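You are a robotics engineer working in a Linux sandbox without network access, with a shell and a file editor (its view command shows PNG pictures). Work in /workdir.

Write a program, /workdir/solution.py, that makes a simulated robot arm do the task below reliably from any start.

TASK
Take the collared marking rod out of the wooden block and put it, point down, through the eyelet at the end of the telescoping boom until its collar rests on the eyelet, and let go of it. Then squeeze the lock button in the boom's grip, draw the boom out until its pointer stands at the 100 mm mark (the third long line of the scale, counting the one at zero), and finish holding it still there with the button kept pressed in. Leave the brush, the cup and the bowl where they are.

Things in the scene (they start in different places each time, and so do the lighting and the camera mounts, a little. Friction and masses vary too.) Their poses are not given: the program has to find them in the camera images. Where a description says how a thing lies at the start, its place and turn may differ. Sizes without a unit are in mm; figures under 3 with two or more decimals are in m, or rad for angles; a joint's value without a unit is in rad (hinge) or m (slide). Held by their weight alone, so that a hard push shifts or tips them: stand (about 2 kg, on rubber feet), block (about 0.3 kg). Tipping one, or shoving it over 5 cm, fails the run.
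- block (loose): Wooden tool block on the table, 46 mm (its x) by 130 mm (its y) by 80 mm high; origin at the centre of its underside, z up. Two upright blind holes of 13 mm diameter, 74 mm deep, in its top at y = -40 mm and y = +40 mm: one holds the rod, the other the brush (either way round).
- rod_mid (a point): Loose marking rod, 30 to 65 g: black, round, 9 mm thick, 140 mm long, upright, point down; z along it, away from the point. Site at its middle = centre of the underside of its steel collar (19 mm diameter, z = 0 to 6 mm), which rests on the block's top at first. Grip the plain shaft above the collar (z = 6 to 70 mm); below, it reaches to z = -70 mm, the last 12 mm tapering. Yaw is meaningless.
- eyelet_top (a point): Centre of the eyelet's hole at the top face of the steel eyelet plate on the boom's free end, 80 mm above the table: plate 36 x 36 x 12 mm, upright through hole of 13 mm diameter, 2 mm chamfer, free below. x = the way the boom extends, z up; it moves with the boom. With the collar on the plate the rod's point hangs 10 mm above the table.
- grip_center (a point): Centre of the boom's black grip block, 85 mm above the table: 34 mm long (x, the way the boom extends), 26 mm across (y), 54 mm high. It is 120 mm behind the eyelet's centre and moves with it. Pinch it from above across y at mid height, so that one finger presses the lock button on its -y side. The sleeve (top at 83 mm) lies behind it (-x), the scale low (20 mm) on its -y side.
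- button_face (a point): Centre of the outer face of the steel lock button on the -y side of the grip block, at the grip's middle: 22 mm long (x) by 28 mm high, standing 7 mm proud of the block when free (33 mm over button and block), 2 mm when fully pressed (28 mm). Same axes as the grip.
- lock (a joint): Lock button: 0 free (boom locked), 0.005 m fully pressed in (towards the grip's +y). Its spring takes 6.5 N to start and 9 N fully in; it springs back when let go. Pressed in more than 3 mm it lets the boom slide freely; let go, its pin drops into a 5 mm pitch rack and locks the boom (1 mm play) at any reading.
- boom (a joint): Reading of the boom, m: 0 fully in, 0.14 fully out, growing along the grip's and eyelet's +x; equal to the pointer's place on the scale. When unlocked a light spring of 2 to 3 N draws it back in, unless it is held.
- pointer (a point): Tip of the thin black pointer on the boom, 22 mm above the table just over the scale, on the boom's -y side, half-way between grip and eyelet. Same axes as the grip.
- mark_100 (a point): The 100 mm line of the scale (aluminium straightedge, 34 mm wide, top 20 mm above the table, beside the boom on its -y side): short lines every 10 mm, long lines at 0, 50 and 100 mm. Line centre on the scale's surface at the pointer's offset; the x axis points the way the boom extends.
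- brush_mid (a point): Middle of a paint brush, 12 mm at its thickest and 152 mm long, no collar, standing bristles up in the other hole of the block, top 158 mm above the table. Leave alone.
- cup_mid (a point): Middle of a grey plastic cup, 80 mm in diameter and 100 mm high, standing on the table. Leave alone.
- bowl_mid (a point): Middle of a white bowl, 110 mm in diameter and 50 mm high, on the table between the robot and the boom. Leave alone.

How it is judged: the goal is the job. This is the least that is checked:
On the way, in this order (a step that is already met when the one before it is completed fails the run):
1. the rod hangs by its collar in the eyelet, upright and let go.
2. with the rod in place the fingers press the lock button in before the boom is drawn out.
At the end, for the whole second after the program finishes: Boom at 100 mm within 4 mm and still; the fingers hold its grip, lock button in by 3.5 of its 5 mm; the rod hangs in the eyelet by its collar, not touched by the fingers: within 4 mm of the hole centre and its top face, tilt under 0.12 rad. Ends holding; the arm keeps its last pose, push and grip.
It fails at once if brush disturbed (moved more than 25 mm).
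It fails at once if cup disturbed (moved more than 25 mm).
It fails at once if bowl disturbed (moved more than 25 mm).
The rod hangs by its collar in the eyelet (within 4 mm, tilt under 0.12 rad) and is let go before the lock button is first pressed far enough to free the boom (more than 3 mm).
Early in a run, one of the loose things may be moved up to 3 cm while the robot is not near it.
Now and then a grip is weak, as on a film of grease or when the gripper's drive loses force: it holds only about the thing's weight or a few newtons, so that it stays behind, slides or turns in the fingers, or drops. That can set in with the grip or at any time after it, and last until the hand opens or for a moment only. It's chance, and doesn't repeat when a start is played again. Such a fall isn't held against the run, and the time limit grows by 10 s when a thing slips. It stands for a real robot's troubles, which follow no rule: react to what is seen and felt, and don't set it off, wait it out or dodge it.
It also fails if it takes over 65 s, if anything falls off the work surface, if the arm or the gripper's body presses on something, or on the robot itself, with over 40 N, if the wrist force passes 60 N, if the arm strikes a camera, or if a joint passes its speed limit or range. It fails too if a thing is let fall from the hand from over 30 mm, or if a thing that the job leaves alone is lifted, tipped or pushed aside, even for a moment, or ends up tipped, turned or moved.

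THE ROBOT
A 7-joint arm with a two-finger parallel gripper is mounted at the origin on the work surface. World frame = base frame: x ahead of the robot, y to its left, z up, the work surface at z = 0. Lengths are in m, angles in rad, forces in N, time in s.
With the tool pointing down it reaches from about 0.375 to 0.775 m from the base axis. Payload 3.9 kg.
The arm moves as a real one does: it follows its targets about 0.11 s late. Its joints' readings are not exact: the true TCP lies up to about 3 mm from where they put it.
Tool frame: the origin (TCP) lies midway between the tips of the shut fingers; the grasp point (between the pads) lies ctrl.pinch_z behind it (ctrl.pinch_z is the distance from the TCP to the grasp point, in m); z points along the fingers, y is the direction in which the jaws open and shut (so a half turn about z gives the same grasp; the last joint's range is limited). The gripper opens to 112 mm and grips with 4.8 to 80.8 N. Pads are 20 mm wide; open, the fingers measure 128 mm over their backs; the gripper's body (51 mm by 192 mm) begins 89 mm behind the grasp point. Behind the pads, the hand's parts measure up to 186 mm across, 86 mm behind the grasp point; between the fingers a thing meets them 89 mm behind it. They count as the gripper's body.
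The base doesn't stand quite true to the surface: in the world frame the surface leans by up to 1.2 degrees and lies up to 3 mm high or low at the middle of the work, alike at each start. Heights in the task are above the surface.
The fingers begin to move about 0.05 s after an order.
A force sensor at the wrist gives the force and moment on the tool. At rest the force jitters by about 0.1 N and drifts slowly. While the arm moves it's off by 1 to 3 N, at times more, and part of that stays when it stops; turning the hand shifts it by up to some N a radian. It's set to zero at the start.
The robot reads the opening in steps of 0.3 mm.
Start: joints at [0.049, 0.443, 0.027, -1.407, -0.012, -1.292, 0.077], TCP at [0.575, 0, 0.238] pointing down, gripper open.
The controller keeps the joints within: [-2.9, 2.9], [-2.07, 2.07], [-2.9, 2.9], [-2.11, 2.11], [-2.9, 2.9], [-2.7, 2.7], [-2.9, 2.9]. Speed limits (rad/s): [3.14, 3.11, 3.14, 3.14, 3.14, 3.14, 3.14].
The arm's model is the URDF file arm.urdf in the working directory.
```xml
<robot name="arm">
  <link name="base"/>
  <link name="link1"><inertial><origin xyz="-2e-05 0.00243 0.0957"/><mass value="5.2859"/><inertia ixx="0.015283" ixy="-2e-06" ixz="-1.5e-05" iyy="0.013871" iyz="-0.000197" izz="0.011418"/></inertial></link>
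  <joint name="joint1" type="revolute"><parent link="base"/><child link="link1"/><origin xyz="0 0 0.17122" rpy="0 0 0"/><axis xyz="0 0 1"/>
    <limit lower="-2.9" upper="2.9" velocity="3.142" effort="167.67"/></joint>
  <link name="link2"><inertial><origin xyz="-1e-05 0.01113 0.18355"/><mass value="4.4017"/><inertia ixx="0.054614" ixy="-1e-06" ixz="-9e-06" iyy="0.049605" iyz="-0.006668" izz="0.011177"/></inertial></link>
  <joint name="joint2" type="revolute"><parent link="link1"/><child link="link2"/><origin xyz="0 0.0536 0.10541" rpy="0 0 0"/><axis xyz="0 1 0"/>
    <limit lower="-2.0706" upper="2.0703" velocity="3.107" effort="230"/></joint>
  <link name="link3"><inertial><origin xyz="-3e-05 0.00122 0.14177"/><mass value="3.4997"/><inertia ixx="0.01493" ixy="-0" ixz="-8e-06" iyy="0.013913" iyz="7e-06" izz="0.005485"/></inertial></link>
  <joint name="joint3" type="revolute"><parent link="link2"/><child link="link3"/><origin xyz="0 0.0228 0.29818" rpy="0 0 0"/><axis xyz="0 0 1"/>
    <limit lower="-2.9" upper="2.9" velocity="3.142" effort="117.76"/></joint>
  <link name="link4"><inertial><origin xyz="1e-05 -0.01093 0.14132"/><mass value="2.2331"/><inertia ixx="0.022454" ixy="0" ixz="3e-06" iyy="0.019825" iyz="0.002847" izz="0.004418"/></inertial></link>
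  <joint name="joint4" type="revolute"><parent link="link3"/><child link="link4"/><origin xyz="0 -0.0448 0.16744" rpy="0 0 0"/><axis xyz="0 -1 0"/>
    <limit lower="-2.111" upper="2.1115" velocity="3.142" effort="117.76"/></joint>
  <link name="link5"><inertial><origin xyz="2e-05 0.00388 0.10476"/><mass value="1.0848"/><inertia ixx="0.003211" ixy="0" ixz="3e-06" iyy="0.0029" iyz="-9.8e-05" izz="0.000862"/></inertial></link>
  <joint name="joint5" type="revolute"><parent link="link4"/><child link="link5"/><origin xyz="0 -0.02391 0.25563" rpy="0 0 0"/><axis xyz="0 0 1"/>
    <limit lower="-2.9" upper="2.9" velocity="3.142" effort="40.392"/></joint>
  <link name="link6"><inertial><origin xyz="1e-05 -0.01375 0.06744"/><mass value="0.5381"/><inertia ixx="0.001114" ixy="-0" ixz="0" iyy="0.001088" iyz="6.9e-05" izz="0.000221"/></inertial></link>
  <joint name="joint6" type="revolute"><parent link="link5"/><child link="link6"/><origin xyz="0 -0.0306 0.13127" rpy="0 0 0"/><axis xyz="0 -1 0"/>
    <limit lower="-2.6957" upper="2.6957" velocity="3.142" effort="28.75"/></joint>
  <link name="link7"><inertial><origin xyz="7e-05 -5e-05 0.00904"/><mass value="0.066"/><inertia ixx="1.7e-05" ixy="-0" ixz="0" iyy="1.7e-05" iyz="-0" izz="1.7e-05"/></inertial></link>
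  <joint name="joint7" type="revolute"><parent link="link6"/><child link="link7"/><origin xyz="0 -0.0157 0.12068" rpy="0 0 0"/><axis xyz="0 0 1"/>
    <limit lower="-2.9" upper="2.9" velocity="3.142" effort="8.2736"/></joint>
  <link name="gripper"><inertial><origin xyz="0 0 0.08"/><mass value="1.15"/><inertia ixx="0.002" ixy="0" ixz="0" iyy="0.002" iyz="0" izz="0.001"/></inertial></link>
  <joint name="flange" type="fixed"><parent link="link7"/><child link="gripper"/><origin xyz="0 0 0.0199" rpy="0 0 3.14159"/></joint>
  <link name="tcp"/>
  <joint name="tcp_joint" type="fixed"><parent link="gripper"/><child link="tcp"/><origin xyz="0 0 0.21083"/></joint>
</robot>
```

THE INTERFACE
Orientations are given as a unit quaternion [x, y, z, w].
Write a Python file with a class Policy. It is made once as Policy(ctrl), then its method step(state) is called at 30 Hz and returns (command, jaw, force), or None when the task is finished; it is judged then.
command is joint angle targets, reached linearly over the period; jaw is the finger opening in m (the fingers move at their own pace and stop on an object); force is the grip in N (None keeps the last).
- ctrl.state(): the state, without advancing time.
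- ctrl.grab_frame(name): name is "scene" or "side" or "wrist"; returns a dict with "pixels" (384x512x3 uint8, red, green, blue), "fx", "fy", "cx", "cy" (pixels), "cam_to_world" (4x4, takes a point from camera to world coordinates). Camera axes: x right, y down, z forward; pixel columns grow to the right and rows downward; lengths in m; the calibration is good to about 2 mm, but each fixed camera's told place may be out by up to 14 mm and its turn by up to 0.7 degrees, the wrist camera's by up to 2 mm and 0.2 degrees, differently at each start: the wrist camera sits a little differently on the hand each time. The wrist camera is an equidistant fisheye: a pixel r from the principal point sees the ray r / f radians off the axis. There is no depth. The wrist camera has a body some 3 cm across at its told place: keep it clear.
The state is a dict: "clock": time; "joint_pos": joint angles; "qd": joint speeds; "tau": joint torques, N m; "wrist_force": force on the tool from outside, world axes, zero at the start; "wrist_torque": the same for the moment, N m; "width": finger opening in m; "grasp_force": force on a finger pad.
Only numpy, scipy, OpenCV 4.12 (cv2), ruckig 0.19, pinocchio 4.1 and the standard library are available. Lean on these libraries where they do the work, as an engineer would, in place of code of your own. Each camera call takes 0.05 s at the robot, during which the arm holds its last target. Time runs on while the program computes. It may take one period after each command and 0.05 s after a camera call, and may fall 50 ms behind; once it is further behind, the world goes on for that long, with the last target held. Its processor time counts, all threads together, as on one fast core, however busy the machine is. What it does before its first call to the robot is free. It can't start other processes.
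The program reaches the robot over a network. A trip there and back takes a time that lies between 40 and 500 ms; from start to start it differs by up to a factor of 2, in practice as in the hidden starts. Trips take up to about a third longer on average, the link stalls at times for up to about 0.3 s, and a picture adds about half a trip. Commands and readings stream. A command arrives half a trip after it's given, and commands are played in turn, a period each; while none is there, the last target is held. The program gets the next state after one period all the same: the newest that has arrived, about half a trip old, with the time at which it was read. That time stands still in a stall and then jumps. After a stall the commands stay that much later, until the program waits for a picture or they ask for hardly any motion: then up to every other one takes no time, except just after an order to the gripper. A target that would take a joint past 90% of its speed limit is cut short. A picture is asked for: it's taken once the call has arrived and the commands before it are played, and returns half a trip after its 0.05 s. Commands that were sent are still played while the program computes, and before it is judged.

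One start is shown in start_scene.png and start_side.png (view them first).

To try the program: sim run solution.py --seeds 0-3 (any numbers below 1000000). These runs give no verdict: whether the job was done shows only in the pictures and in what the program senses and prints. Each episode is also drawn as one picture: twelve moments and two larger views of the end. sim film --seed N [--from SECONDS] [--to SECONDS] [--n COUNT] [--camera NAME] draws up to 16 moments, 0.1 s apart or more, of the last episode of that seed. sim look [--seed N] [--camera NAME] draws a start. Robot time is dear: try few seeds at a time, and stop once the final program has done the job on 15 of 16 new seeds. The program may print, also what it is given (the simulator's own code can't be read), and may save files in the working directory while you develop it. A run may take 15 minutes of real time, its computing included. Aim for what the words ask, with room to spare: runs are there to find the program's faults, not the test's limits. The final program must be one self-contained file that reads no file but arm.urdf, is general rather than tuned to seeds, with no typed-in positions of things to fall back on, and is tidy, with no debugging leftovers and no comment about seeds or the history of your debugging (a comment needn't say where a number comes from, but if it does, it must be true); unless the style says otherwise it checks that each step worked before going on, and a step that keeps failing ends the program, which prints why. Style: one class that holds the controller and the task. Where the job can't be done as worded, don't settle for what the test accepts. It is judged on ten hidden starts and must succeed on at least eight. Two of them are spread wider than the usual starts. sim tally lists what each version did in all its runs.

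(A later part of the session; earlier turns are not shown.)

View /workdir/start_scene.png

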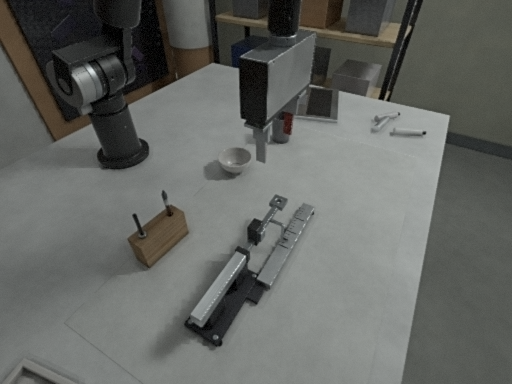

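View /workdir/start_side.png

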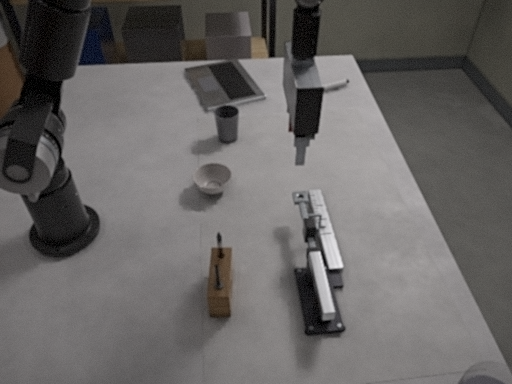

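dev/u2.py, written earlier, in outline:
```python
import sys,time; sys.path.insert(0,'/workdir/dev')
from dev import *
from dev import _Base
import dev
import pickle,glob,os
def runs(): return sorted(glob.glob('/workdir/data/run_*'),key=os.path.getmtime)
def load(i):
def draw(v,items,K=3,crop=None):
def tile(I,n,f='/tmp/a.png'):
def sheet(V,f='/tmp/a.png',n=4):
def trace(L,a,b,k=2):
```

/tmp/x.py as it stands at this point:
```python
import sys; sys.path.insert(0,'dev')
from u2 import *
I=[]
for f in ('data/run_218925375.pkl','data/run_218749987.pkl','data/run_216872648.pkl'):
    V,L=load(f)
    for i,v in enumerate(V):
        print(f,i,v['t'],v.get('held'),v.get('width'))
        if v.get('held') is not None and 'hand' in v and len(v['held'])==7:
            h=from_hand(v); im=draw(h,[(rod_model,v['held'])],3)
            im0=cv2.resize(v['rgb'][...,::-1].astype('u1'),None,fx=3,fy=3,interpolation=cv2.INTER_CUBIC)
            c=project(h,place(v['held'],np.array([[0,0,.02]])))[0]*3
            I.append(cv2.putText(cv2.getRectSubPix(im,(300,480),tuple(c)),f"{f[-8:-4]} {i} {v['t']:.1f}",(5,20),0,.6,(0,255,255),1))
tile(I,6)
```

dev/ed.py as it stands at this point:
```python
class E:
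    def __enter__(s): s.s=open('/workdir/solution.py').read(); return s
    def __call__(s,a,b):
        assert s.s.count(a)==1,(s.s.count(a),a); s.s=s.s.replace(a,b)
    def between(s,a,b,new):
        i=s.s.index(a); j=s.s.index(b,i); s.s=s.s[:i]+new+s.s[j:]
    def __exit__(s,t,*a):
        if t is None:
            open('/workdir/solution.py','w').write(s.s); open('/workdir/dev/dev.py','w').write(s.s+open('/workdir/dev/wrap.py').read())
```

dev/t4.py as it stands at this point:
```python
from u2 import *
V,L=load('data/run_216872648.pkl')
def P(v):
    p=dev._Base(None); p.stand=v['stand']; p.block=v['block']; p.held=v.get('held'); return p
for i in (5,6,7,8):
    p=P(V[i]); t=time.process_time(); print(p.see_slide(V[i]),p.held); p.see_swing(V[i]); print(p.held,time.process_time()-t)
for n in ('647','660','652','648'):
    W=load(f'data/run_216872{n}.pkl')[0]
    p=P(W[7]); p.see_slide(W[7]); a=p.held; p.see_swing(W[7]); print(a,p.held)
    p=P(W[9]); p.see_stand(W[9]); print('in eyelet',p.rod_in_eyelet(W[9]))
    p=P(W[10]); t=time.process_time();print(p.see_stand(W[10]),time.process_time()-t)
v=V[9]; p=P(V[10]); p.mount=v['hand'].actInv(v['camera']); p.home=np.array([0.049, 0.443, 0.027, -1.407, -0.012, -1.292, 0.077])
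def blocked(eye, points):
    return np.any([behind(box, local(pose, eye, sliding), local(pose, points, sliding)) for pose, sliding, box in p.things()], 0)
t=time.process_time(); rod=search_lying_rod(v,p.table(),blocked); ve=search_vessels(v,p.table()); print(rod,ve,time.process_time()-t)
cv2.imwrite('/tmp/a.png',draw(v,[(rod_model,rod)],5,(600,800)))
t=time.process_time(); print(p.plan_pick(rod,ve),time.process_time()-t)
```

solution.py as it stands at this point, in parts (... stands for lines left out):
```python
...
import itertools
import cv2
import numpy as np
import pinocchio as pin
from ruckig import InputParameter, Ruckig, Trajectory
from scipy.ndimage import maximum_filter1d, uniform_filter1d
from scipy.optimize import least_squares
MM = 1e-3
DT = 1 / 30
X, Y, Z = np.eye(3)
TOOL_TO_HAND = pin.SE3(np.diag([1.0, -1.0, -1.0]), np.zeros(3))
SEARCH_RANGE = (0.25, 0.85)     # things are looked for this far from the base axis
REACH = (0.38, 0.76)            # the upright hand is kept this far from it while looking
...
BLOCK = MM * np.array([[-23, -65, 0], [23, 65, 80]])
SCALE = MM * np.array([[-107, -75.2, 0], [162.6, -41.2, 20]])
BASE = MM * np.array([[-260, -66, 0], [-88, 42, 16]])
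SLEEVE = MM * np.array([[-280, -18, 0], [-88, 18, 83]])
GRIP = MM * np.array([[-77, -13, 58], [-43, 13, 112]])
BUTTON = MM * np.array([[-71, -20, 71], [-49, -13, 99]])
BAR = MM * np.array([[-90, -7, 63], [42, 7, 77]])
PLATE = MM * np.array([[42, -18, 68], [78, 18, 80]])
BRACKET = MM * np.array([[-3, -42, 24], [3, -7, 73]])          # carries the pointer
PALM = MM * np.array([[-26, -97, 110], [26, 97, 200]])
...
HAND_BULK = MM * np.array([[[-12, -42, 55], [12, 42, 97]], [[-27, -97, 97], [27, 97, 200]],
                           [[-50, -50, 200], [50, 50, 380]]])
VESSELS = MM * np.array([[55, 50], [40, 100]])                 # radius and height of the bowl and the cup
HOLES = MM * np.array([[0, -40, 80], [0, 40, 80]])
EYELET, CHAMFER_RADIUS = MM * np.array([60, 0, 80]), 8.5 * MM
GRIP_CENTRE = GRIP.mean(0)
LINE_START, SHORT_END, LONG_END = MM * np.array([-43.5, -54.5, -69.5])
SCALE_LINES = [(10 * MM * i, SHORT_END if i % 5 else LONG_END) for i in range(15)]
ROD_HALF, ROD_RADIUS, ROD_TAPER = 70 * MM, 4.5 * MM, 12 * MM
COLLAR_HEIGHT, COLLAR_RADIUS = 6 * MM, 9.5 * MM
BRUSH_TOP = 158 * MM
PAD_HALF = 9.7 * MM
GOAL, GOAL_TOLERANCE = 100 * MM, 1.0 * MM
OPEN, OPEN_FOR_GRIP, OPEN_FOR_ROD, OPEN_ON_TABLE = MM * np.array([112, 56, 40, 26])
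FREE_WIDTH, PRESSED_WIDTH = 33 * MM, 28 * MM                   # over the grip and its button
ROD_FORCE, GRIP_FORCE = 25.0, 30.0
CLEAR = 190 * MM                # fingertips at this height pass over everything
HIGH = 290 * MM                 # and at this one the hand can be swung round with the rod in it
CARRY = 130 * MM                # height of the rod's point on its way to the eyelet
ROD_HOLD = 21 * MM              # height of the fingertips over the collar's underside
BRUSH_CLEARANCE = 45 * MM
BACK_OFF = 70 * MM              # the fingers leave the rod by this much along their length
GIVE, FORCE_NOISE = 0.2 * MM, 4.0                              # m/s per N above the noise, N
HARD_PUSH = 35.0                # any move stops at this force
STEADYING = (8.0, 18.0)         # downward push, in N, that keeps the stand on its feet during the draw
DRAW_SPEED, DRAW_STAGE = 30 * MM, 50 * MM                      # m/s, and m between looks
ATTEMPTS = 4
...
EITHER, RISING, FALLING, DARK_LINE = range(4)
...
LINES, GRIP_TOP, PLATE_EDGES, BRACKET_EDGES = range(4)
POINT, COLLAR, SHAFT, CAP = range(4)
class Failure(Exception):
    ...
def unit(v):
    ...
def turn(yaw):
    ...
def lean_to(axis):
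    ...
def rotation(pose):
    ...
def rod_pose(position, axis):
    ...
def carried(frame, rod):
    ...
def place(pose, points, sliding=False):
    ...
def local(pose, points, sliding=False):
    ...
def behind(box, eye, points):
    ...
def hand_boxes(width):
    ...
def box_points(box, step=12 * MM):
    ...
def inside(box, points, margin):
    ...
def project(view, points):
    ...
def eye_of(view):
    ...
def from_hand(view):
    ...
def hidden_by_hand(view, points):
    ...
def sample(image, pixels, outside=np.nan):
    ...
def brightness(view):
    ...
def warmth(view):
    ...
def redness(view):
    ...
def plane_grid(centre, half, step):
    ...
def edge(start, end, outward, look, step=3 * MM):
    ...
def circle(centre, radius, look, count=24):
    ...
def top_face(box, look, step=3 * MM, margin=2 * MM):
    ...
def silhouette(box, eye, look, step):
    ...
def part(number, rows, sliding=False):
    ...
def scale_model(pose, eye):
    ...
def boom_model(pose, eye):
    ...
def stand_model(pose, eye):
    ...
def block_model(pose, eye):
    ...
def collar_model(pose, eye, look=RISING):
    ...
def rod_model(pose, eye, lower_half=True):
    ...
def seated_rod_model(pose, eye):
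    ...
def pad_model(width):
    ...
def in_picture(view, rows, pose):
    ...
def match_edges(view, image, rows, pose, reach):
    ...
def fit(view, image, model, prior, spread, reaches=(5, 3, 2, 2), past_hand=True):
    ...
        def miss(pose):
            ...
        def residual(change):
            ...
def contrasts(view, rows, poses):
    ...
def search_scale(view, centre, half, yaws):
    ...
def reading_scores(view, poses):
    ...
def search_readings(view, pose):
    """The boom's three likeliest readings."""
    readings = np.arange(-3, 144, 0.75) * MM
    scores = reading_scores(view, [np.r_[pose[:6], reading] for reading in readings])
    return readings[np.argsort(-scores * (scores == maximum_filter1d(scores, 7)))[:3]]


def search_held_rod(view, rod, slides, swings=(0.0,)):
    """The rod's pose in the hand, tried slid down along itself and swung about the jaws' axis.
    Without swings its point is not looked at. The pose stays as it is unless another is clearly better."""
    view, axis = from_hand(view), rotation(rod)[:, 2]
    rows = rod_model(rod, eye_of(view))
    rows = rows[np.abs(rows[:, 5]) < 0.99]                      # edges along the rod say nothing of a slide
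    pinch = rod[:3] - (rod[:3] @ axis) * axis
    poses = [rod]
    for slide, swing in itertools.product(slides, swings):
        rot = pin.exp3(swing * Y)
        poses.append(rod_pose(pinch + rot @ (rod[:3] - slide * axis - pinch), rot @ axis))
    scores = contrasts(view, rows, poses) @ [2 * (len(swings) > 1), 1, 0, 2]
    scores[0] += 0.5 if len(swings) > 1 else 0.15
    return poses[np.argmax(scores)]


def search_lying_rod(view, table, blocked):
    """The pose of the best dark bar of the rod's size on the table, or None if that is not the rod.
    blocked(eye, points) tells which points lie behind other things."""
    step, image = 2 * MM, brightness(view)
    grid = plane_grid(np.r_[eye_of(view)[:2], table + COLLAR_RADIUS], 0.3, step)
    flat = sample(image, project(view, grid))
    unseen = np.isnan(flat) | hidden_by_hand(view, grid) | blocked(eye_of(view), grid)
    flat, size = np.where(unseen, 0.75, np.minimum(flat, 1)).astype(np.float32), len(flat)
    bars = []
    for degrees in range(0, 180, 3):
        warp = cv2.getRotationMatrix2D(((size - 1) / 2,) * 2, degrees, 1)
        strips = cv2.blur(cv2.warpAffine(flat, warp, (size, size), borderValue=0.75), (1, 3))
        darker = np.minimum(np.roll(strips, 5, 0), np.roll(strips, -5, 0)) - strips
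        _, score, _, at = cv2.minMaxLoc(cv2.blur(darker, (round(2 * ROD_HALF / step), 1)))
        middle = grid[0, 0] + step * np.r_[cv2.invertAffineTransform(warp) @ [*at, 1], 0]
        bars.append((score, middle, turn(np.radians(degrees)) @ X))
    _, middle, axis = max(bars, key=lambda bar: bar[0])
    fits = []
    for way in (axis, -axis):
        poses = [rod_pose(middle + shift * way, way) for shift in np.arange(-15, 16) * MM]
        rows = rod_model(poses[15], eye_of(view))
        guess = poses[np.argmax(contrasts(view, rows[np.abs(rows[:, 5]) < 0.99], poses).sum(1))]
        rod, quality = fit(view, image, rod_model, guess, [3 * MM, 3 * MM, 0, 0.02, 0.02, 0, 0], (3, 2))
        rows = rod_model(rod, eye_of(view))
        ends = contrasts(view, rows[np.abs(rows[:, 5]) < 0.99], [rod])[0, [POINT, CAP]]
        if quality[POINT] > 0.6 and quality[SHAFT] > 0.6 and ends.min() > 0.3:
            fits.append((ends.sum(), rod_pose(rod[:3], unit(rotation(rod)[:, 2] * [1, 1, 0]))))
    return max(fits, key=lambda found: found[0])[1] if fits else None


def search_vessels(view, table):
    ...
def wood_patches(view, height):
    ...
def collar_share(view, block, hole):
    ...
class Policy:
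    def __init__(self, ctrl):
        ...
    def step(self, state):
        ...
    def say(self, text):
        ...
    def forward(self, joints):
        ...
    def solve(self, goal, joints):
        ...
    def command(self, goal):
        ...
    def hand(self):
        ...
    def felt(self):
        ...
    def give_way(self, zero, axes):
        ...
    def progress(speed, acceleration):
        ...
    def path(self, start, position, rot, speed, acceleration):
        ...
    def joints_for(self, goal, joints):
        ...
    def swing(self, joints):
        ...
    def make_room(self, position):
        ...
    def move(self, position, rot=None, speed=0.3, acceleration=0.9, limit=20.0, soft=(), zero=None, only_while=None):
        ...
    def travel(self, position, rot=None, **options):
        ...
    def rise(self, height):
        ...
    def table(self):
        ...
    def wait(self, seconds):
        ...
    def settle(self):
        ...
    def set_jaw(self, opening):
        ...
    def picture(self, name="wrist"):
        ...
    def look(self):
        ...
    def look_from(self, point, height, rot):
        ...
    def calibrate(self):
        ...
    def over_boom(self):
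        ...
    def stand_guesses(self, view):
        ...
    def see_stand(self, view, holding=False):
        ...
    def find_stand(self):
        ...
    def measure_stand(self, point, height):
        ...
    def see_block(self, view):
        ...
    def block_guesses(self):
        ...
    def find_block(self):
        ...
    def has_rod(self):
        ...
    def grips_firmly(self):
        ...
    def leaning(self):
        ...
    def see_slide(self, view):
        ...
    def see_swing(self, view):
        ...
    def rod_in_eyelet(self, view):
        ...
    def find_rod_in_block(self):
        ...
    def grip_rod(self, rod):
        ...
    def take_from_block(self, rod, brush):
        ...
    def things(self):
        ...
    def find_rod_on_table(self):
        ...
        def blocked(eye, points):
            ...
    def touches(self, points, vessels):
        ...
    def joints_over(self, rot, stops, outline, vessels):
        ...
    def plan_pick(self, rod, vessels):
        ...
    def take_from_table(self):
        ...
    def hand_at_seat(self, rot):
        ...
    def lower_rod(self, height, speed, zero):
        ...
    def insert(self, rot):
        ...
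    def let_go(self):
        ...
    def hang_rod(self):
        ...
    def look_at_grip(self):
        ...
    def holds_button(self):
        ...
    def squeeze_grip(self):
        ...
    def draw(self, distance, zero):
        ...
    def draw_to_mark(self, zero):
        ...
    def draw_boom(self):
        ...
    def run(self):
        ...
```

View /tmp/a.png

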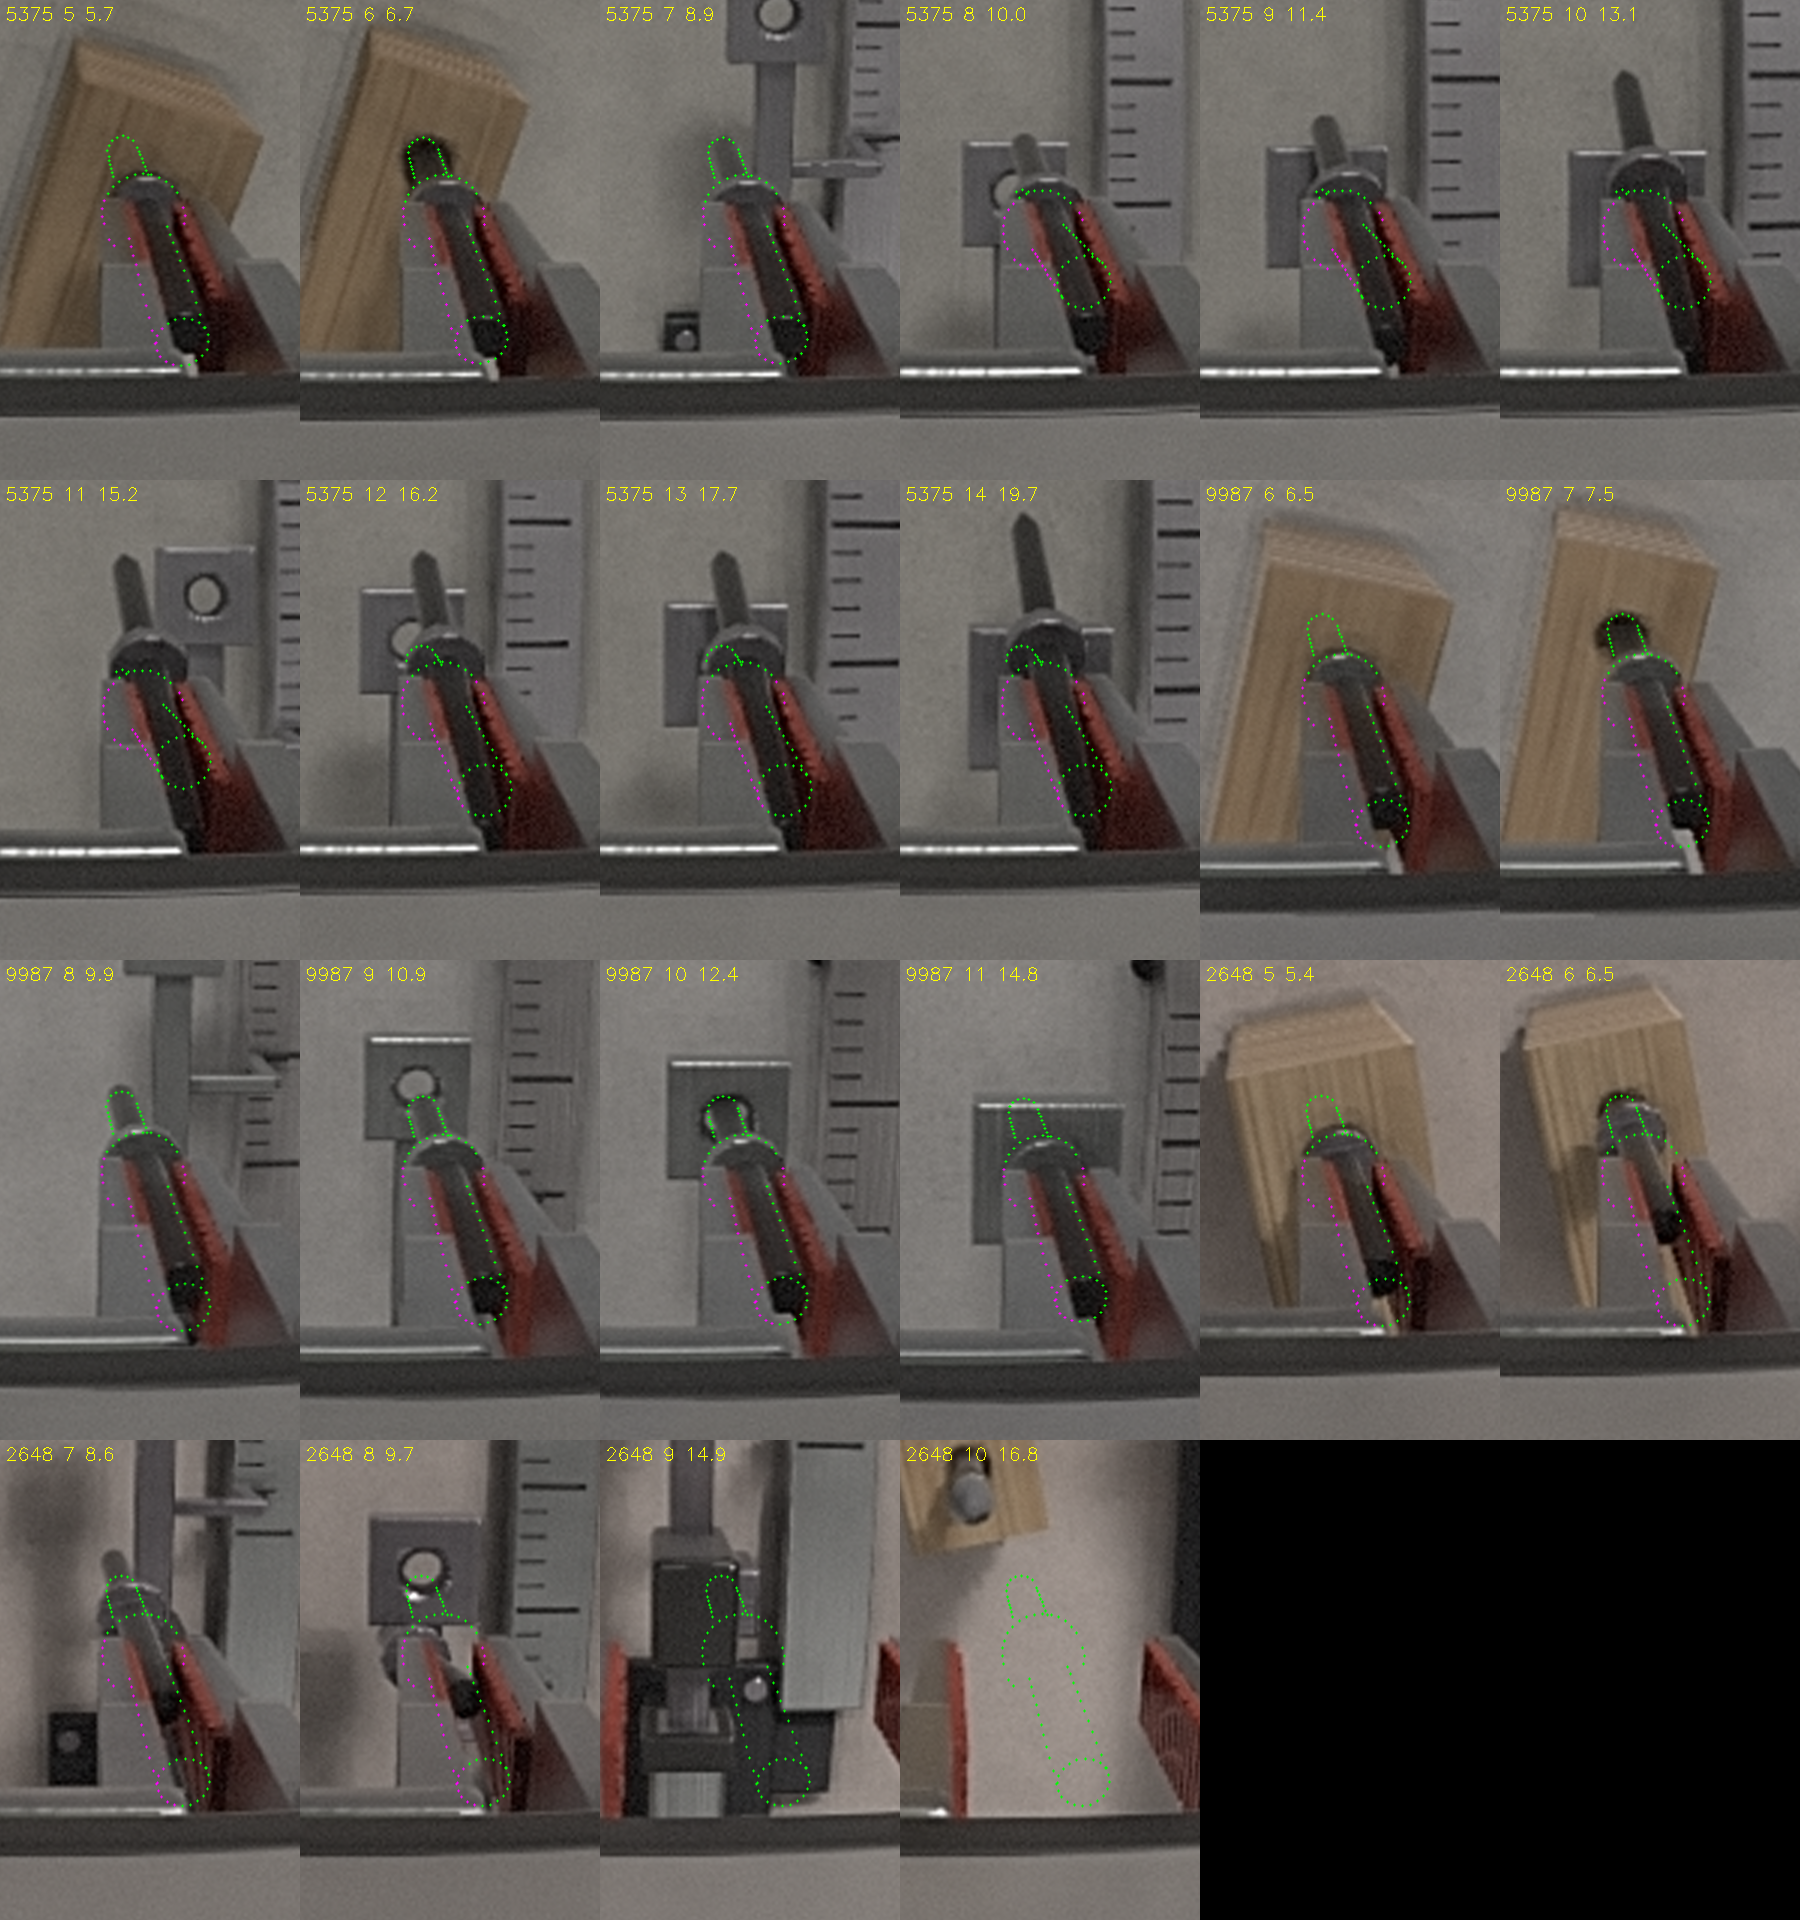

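```bash
cd /workdir; cat > dev/t8.py <<'EOF'
import sys; sys.path.insert(0,'dev')
from u2 import *
rows=[]
for f in runs():
    try: V,L=load(f)
    except Exception as e: continue
    for i,v in enumerate(V):
        h=v.get('held')
        if h is not None and 'hand' in v and len(h)==7 and abs(v['width']-.009)<.003 and abs(h[4])<.4 and v['hand'].rotation[2,2]>.9:
            w=from_hand(v); im=brightness(w)
            z=np.arange(0,.075,.0005)
            P=np.array([np.c_[0*z,0*z+y,z] for y in np.arange(-.006,.0061,.0005)])
            s=sample(im,project(w,P))
            s=cv2.resize(np.clip(s*400,0,255).astype('u1'),None,fx=3,fy=1.2)
            rows.append(np.hstack([cv2.putText(np.zeros((len(s),110),'u1'),f"{f[-10:-4]} {i}",(2,20),0,.5,255),s]))
print(len(rows), eye_of(w))
n=(len(rows)+2)//3; rows+=[0*rows[0]]*(3*n-len(rows))
cv2.imwrite('/tmp/a.png',np.hstack([np.vstack(rows[k*n:(k+1)*n]) for k in range(3)]))
EOF
python dev/t8.py
```

View /tmp/a.png

```text
82 [0.0696 0.0222 0.1899]
```

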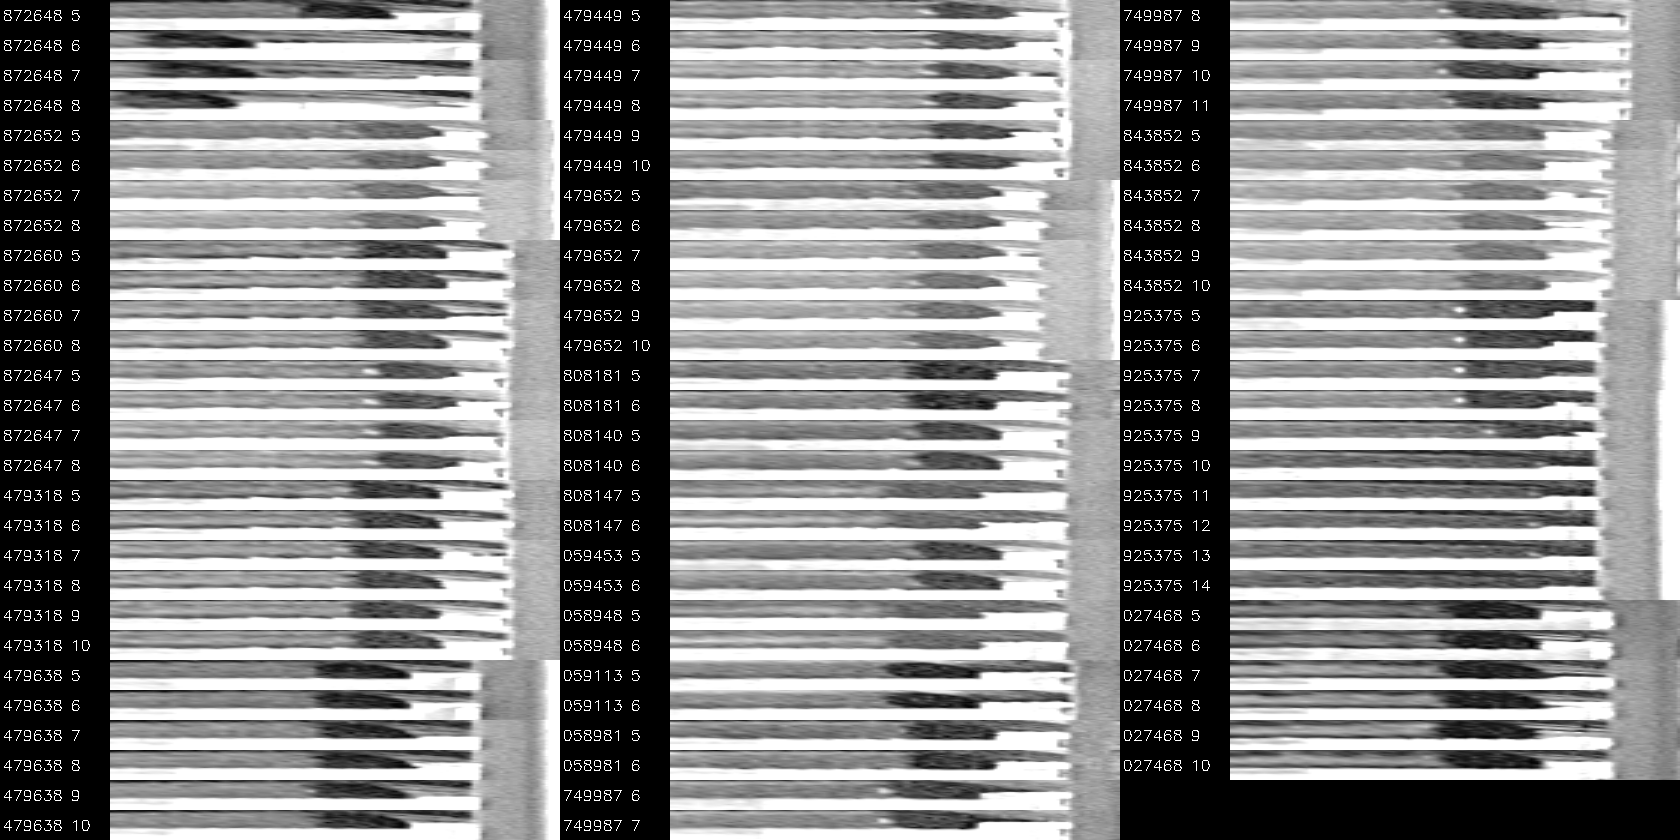

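```bash
cd /workdir; cat > dev/t9.py <<'EOF'
import sys; sys.path.insert(0,'dev')
from u2 import *
def cap_scores(view, poses):
    spots = MM*np.array([[[4.5,y,70-d] for d in (3,5,7,9) for y in (-1,0,1)],
                         [[x,y,70] for x in (-3.3,-1.1,1.1,3.3) for y in (-1,0,1)],
                         [[x,y,70] for x in (-5.5,-6,-6.5,-7) for y in (-1,0,1)]])
    P=np.array([place(p,spots) for p in poses])
    g=sample(view['rgb'].mean(2),project(view,P.reshape(len(poses),-1,3))).reshape(len(poses),3,-1)+3
    shaft,cap,beyond=np.log(g).mean(2).T
    return shaft+np.minimum(beyond,shaft+0.3)-2*cap
if __name__=='__main__':
  for f in runs():
    try: V,L=load(f)
    except Exception as e: continue
    out=[]
    for i,v in enumerate(V):
        h=v.get('held')
        if h is not None and 'hand' in v and len(h)==7 and abs(v['width']-.009)<.003 and abs(h[4])<.4 and v['hand'].rotation[2,2]>.9:
            w=from_hand(v); hs=np.arange(8,68,.5)*MM
            s=cap_scores(w,[np.r_[0,0,-k,0,0,0,0] for k in hs]); j=s.argmax()
            out.append(f"{hs[j]*1e3:5.1f}({s[j]:.2f}/{s[np.abs(hs-hs[j])>6*MM].max():.2f})")
    if out: print(f[-10:-4],*out)
EOF
python dev/t9.py
cat > /tmp/x.py <<'EOF'
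import sys; sys.path.insert(0,'dev')
from u2 import *
for f in runs():
    try: V,L=load(f)
    except Exception as e: continue
    W=[v for v in V if v.get('held') is not None and len(v['held'])==7 and 'hand' in v]
    if not W: continue
    h=W[0]['held']
    for v in W:
        p=local(v['stand'],v['hand'].act(h[:3]),True)-EYELET
        if np.abs(p).max()<.015: print(f[-10:-4],v['t'],(p*1e3).round(1))
EOF
python /tmp/x.py
```

```text
872648  31.0(1.59/0.57)  54.5(1.70/0.98)  50.0(1.67/1.41)  59.5(2.49/1.22)
872652  25.0(0.46/0.36)  25.5(0.59/0.43)  24.5(0.76/0.47)  24.5(0.66/0.42)
872660  21.0(1.71/0.89)  21.0(1.47/0.69)  21.0(1.26/0.81)  22.0(1.25/0.76)
872647  22.0(1.00/0.57)  22.0(1.09/0.55)  22.0(1.02/0.75)  22.5(1.09/0.72)
479318  23.0(1.37/0.77)  22.0(1.33/0.78)  22.0(1.54/0.78)  22.0(1.31/0.73)  23.5(1.26/0.77)  22.0(1.18/0.67)
479638  28.0(1.82/0.63)  27.5(1.88/0.86)  27.0(1.84/0.75)  26.5(1.91/0.83)  28.5(1.78/0.77)  28.0(1.80/0.68)
479449  22.5(0.99/0.62)  21.5(1.00/0.62)  21.5(1.09/0.69)  21.5(1.23/0.63)  20.0(1.29/0.68)  21.5(1.17/0.53)
479652  25.0(0.47/0.37)  25.5(0.64/0.46)  23.5(0.75/0.53)  25.0(0.75/0.46)  25.5(0.79/0.48)  24.5(0.65/0.42)
808181  22.5(1.50/0.77)  23.0(1.89/0.75)
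808140  22.5(0.91/0.55)  21.5(0.97/0.59)
808147  25.5(1.13/0.69)  25.5(0.99/0.61)
059453  22.0(0.99/0.51)  22.5(1.12/0.53)
058948  27.5(1.02/0.55)  25.5(1.09/0.55)
059113  26.5(2.07/0.86)  26.5(2.11/0.88)
058981  23.5(1.51/0.65)  23.0(2.02/0.72)
749987  25.5(1.07/0.60)  26.5(1.33/0.62)  25.0(1.70/0.63)  26.5(1.33/0.65)  26.5(1.56/0.65)  25.5(1.39/0.62)
843852  25.5(0.63/0.35)  24.5(0.66/0.37)  24.5(0.81/0.47)  24.5(0.90/0.47)  24.5(0.88/0.40)  24.5(0.81/0.46)
925375  27.0(0.85/0.60)  27.0(0.86/0.47)  27.0(0.87/0.63)  27.0(1.23/0.74)  26.5(0.59/0.41)  67.5(0.42/0.31)  62.5(0.39/0.25)  67.0(0.39/0.30)  67.5(0.41/0.30)  56.5(0.37/0.36)
027468  27.0(2.04/1.17)  27.0(2.26/1.04)  26.0(2.59/1.24)  25.5(2.66/1.22)  28.0(2.67/1.36)  26.0(2.41/0.98)
479318 13.6917 [-0.4 -0.  -0.7]
479638 13.4667 [-0.3 -0.2  3.5]
479449 13.4917 [-0.  -0.2 -3.2]
479652 14.4167 [ 0.3 -0.   0.2]
749987 14.8083 [-0.3 -0.   3.4]
843852 13.9167 [-0.9  0.1  2.8]
925375 19.6833 [ 4.   0.2 10.2]
027468 14.9667 [-0.4  0.   2.2]
```

```bash
cd /workdir/dev; python - <<'EOF'
from ed import E
with E() as e:
    e.between("def search_held_rod(","def search_lying_rod(",'''def cap_scores(view, rods):
    """For each of a held rod's poses, how much darker its flat top end is in the picture
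    than the shaft before it and whatever lies beyond. The camera looks down from +x."""
    spots = [[(ROD_RADIUS, ROD_HALF - down * MM) for down in (3, 5, 7, 9)],
             [(x * ROD_RADIUS, ROD_HALF) for x in (-0.75, -0.25, 0.25, 0.75)],
             [(x * ROD_RADIUS, ROD_HALF) for x in (-1.2, -1.3, -1.4, -1.5)]]
    spots = np.array([[x, y, z] for x, z in np.reshape(spots, (-1, 2)) for y in (-MM, 0, MM)])
    grey = sample(view["rgb"].mean(2), project(view, np.array([place(rod, spots) for rod in rods])))
    shaft, cap, beyond = np.log(grey + 3).reshape(len(rods), 3, -1).mean(2).T
    return shaft + np.minimum(beyond, shaft + 0.3) - 2 * cap


def hold_on(rod):
    """How far from the collar's underside the fingertips are along a rod, given in the hand's frame."""
    return -rod[:3] @ rotation(rod)[:, 2]


def slid(rod, distance):
    return rod_pose(place(rod, -distance * Z), rotation(rod)[:, 2])


def search_cap(view, rod, expected=None):
    """The hold that the place of the held rod's top end suggests: the expected one if it suits."""
    holds = np.arange(COLLAR_HEIGHT, ROD_HALF - 3 * MM, MM / 2)
    scores = cap_scores(from_hand(view), [slid(rod, hold - hold_on(rod)) for hold in holds])
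    if expected is not None and scores[np.abs(holds - expected) < 3 * MM].max() > 0.85 * scores.max():
        return expected
    return holds[np.argmax(scores)]


def search_swung_rod(view, rod):
    """The pose of a held rod that may have turned about the jaws' axis, seen against the table."""
    view, found = from_hand(view), []
    for swing in np.arange(-0.36, 0.37, 0.015):
        axis = pin.exp3(swing * Y) @ Z
        middle = rod_pose(ROD_PIVOT * Z - (hold_on(rod) + ROD_PIVOT) * axis, axis)
        poses = [slid(middle, distance) for distance in np.arange(-9, 10, 3) * MM]
        rows = rod_model(middle, eye_of(view))
        points = place(middle, rows[rows[:, 11] == POINT, :3])
        points = points[~hidden_by_hand(view, points)]
        showing = np.ptp(project(view, points)[:, 1]) if len(points) else 0      # pixels of the lower half
        contrast = contrasts(view, rows, poses)
        scores = (contrast[:, POINT] - 0.6) * showing / 4 + contrast[:, COLLAR] + np.tanh(cap_scores(view, poses))
        found.append((scores.max(), poses[np.argmax(scores)]))
    return max(found, key=lambda entry: entry[0])[1]


''')
    e("BRUSH_CLEARANCE = 45","ROD_PIVOT = 10 * MM              # height over the fingertips at which a held rod turns\nBRUSH_CLEARANCE = 45".replace("MM              #","MM             #"))
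EOF
cd ..; cat > dev/t10.py <<'EOF'
import sys; sys.path.insert(0,'dev')
from u2 import *
I=[]
for f in runs():
    try: V,L=load(f)
    except Exception as e: continue
    W=[(i,v) for i,v in enumerate(V) if v.get('held') is not None and len(v['held'])==7 and 'hand' in v and abs(v['width']-.009)<.003 and abs(v['held'][4])<.4 and v['hand'].rotation[2,2]>.9]
    if not W: continue
    h=W[0][1]['held']; c=search_cap(W[0][1],h); out=[]
    for k,(i,v) in enumerate(W[1:],1):
        n=search_cap(v,h,c); out.append(round((n-c)*1e3,1)); 
        if k==2 or (f[-8:-4]=='5375' and i in (11,12)) or (f[-8:-4]=='2648' and i==8):
            hh=slid(h,n-c) if f[-8:-4]=='2648' and i==7 else slid(h,.024) if f[-8:-4]=='2648' else h
            t=time.time(); r=search_swung_rod(v,hh); t=time.time()-t
            print('    ',f[-10:-4],i,r[[0,2,4]],round(t,2))
            w=from_hand(v); im=draw(w,[(rod_model,r)],3); cc=project(w,np.array([[0,0,0.]]))[0]*3
            I.append(cv2.getRectSubPix(im,(260,400),tuple(cc)))
    print(f[-10:-4],out)
tile(I,7)
EOF
python dev/t10.py
```

View /tmp/a.png

```text
     872648 7 [-0.0125 -0.0485  0.21  ] 1.23
     872648 8 [-0.0162 -0.0522  0.255 ] 1.13
872648 [np.float64(22.0), np.float64(19.5), np.float64(29.0)]
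     872652 7 [-0.     -0.0204  0.    ] 1.19
872652 [np.float64(0.0), np.float64(0.0), np.float64(0.0)]
     872660 7 [-0.     -0.0205  0.    ] 1.31
872660 [np.float64(0.0), np.float64(0.0), np.float64(0.0)]
     872647 7 [-0.     -0.0174  0.    ] 1.21
872647 [np.float64(0.0), np.float64(0.0), np.float64(0.0)]
     479318 7 [-0.     -0.0205  0.    ] 1.22
479318 [np.float64(0.0), np.float64(0.0), np.float64(0.0), np.float64(0.0), np.float64(0.0)]
     479638 7 [-0.0014 -0.0212  0.045 ] 1.29
479638 [np.float64(0.0), np.float64(0.0), np.float64(0.0), np.float64(0.0), np.float64(0.0)]
     479449 7 [-0.     -0.0175  0.    ] 1.33
479449 [np.float64(0.0), np.float64(0.0), np.float64(0.0), np.float64(0.0), np.float64(0.0)]
     479652 7 [-0.     -0.0204  0.    ] 1.24
479652 [np.float64(0.0), np.float64(0.0), np.float64(0.0), np.float64(0.0), np.float64(0.0)]
808181 [np.float64(0.0)]
808140 [np.float64(0.0)]
808147 [np.float64(0.0)]
059453 [np.float64(0.0)]
058948 [np.float64(0.0)]
059113 [np.float64(0.0)]
058981 [np.float64(0.0)]
     749987 8 [-0.     -0.0242  0.    ] 1.22
749987 [np.float64(0.0), np.float64(-4.0), np.float64(0.0), np.float64(0.0), np.float64(0.0)]
     843852 7 [-0.     -0.0242  0.    ] 1.25
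843852 [np.float64(0.0), np.float64(0.0), np.float64(0.0), np.float64(0.0), np.float64(0.0)]
     925375 7 [-0.0086 -0.0129  0.36  ] 1.21
     925375 11 [ 0.0065 -0.0167 -0.24  ] 1.27
     925375 12 [ 0.0061 -0.0168 -0.225 ] 1.27
925375 [np.float64(0.0), np.float64(0.0), np.float64(0.0), np.float64(0.0), np.float64(40.0), np.float64(35.5), np.float64(37.0), np.float64(0.0), np.float64(10.0)]
     027468 7 [-0.0009 -0.0205  0.03  ] 1.12
027468 [np.float64(0.0), np.float64(0.0), np.float64(0.0), np.float64(0.0), np.float64(0.0)]
```

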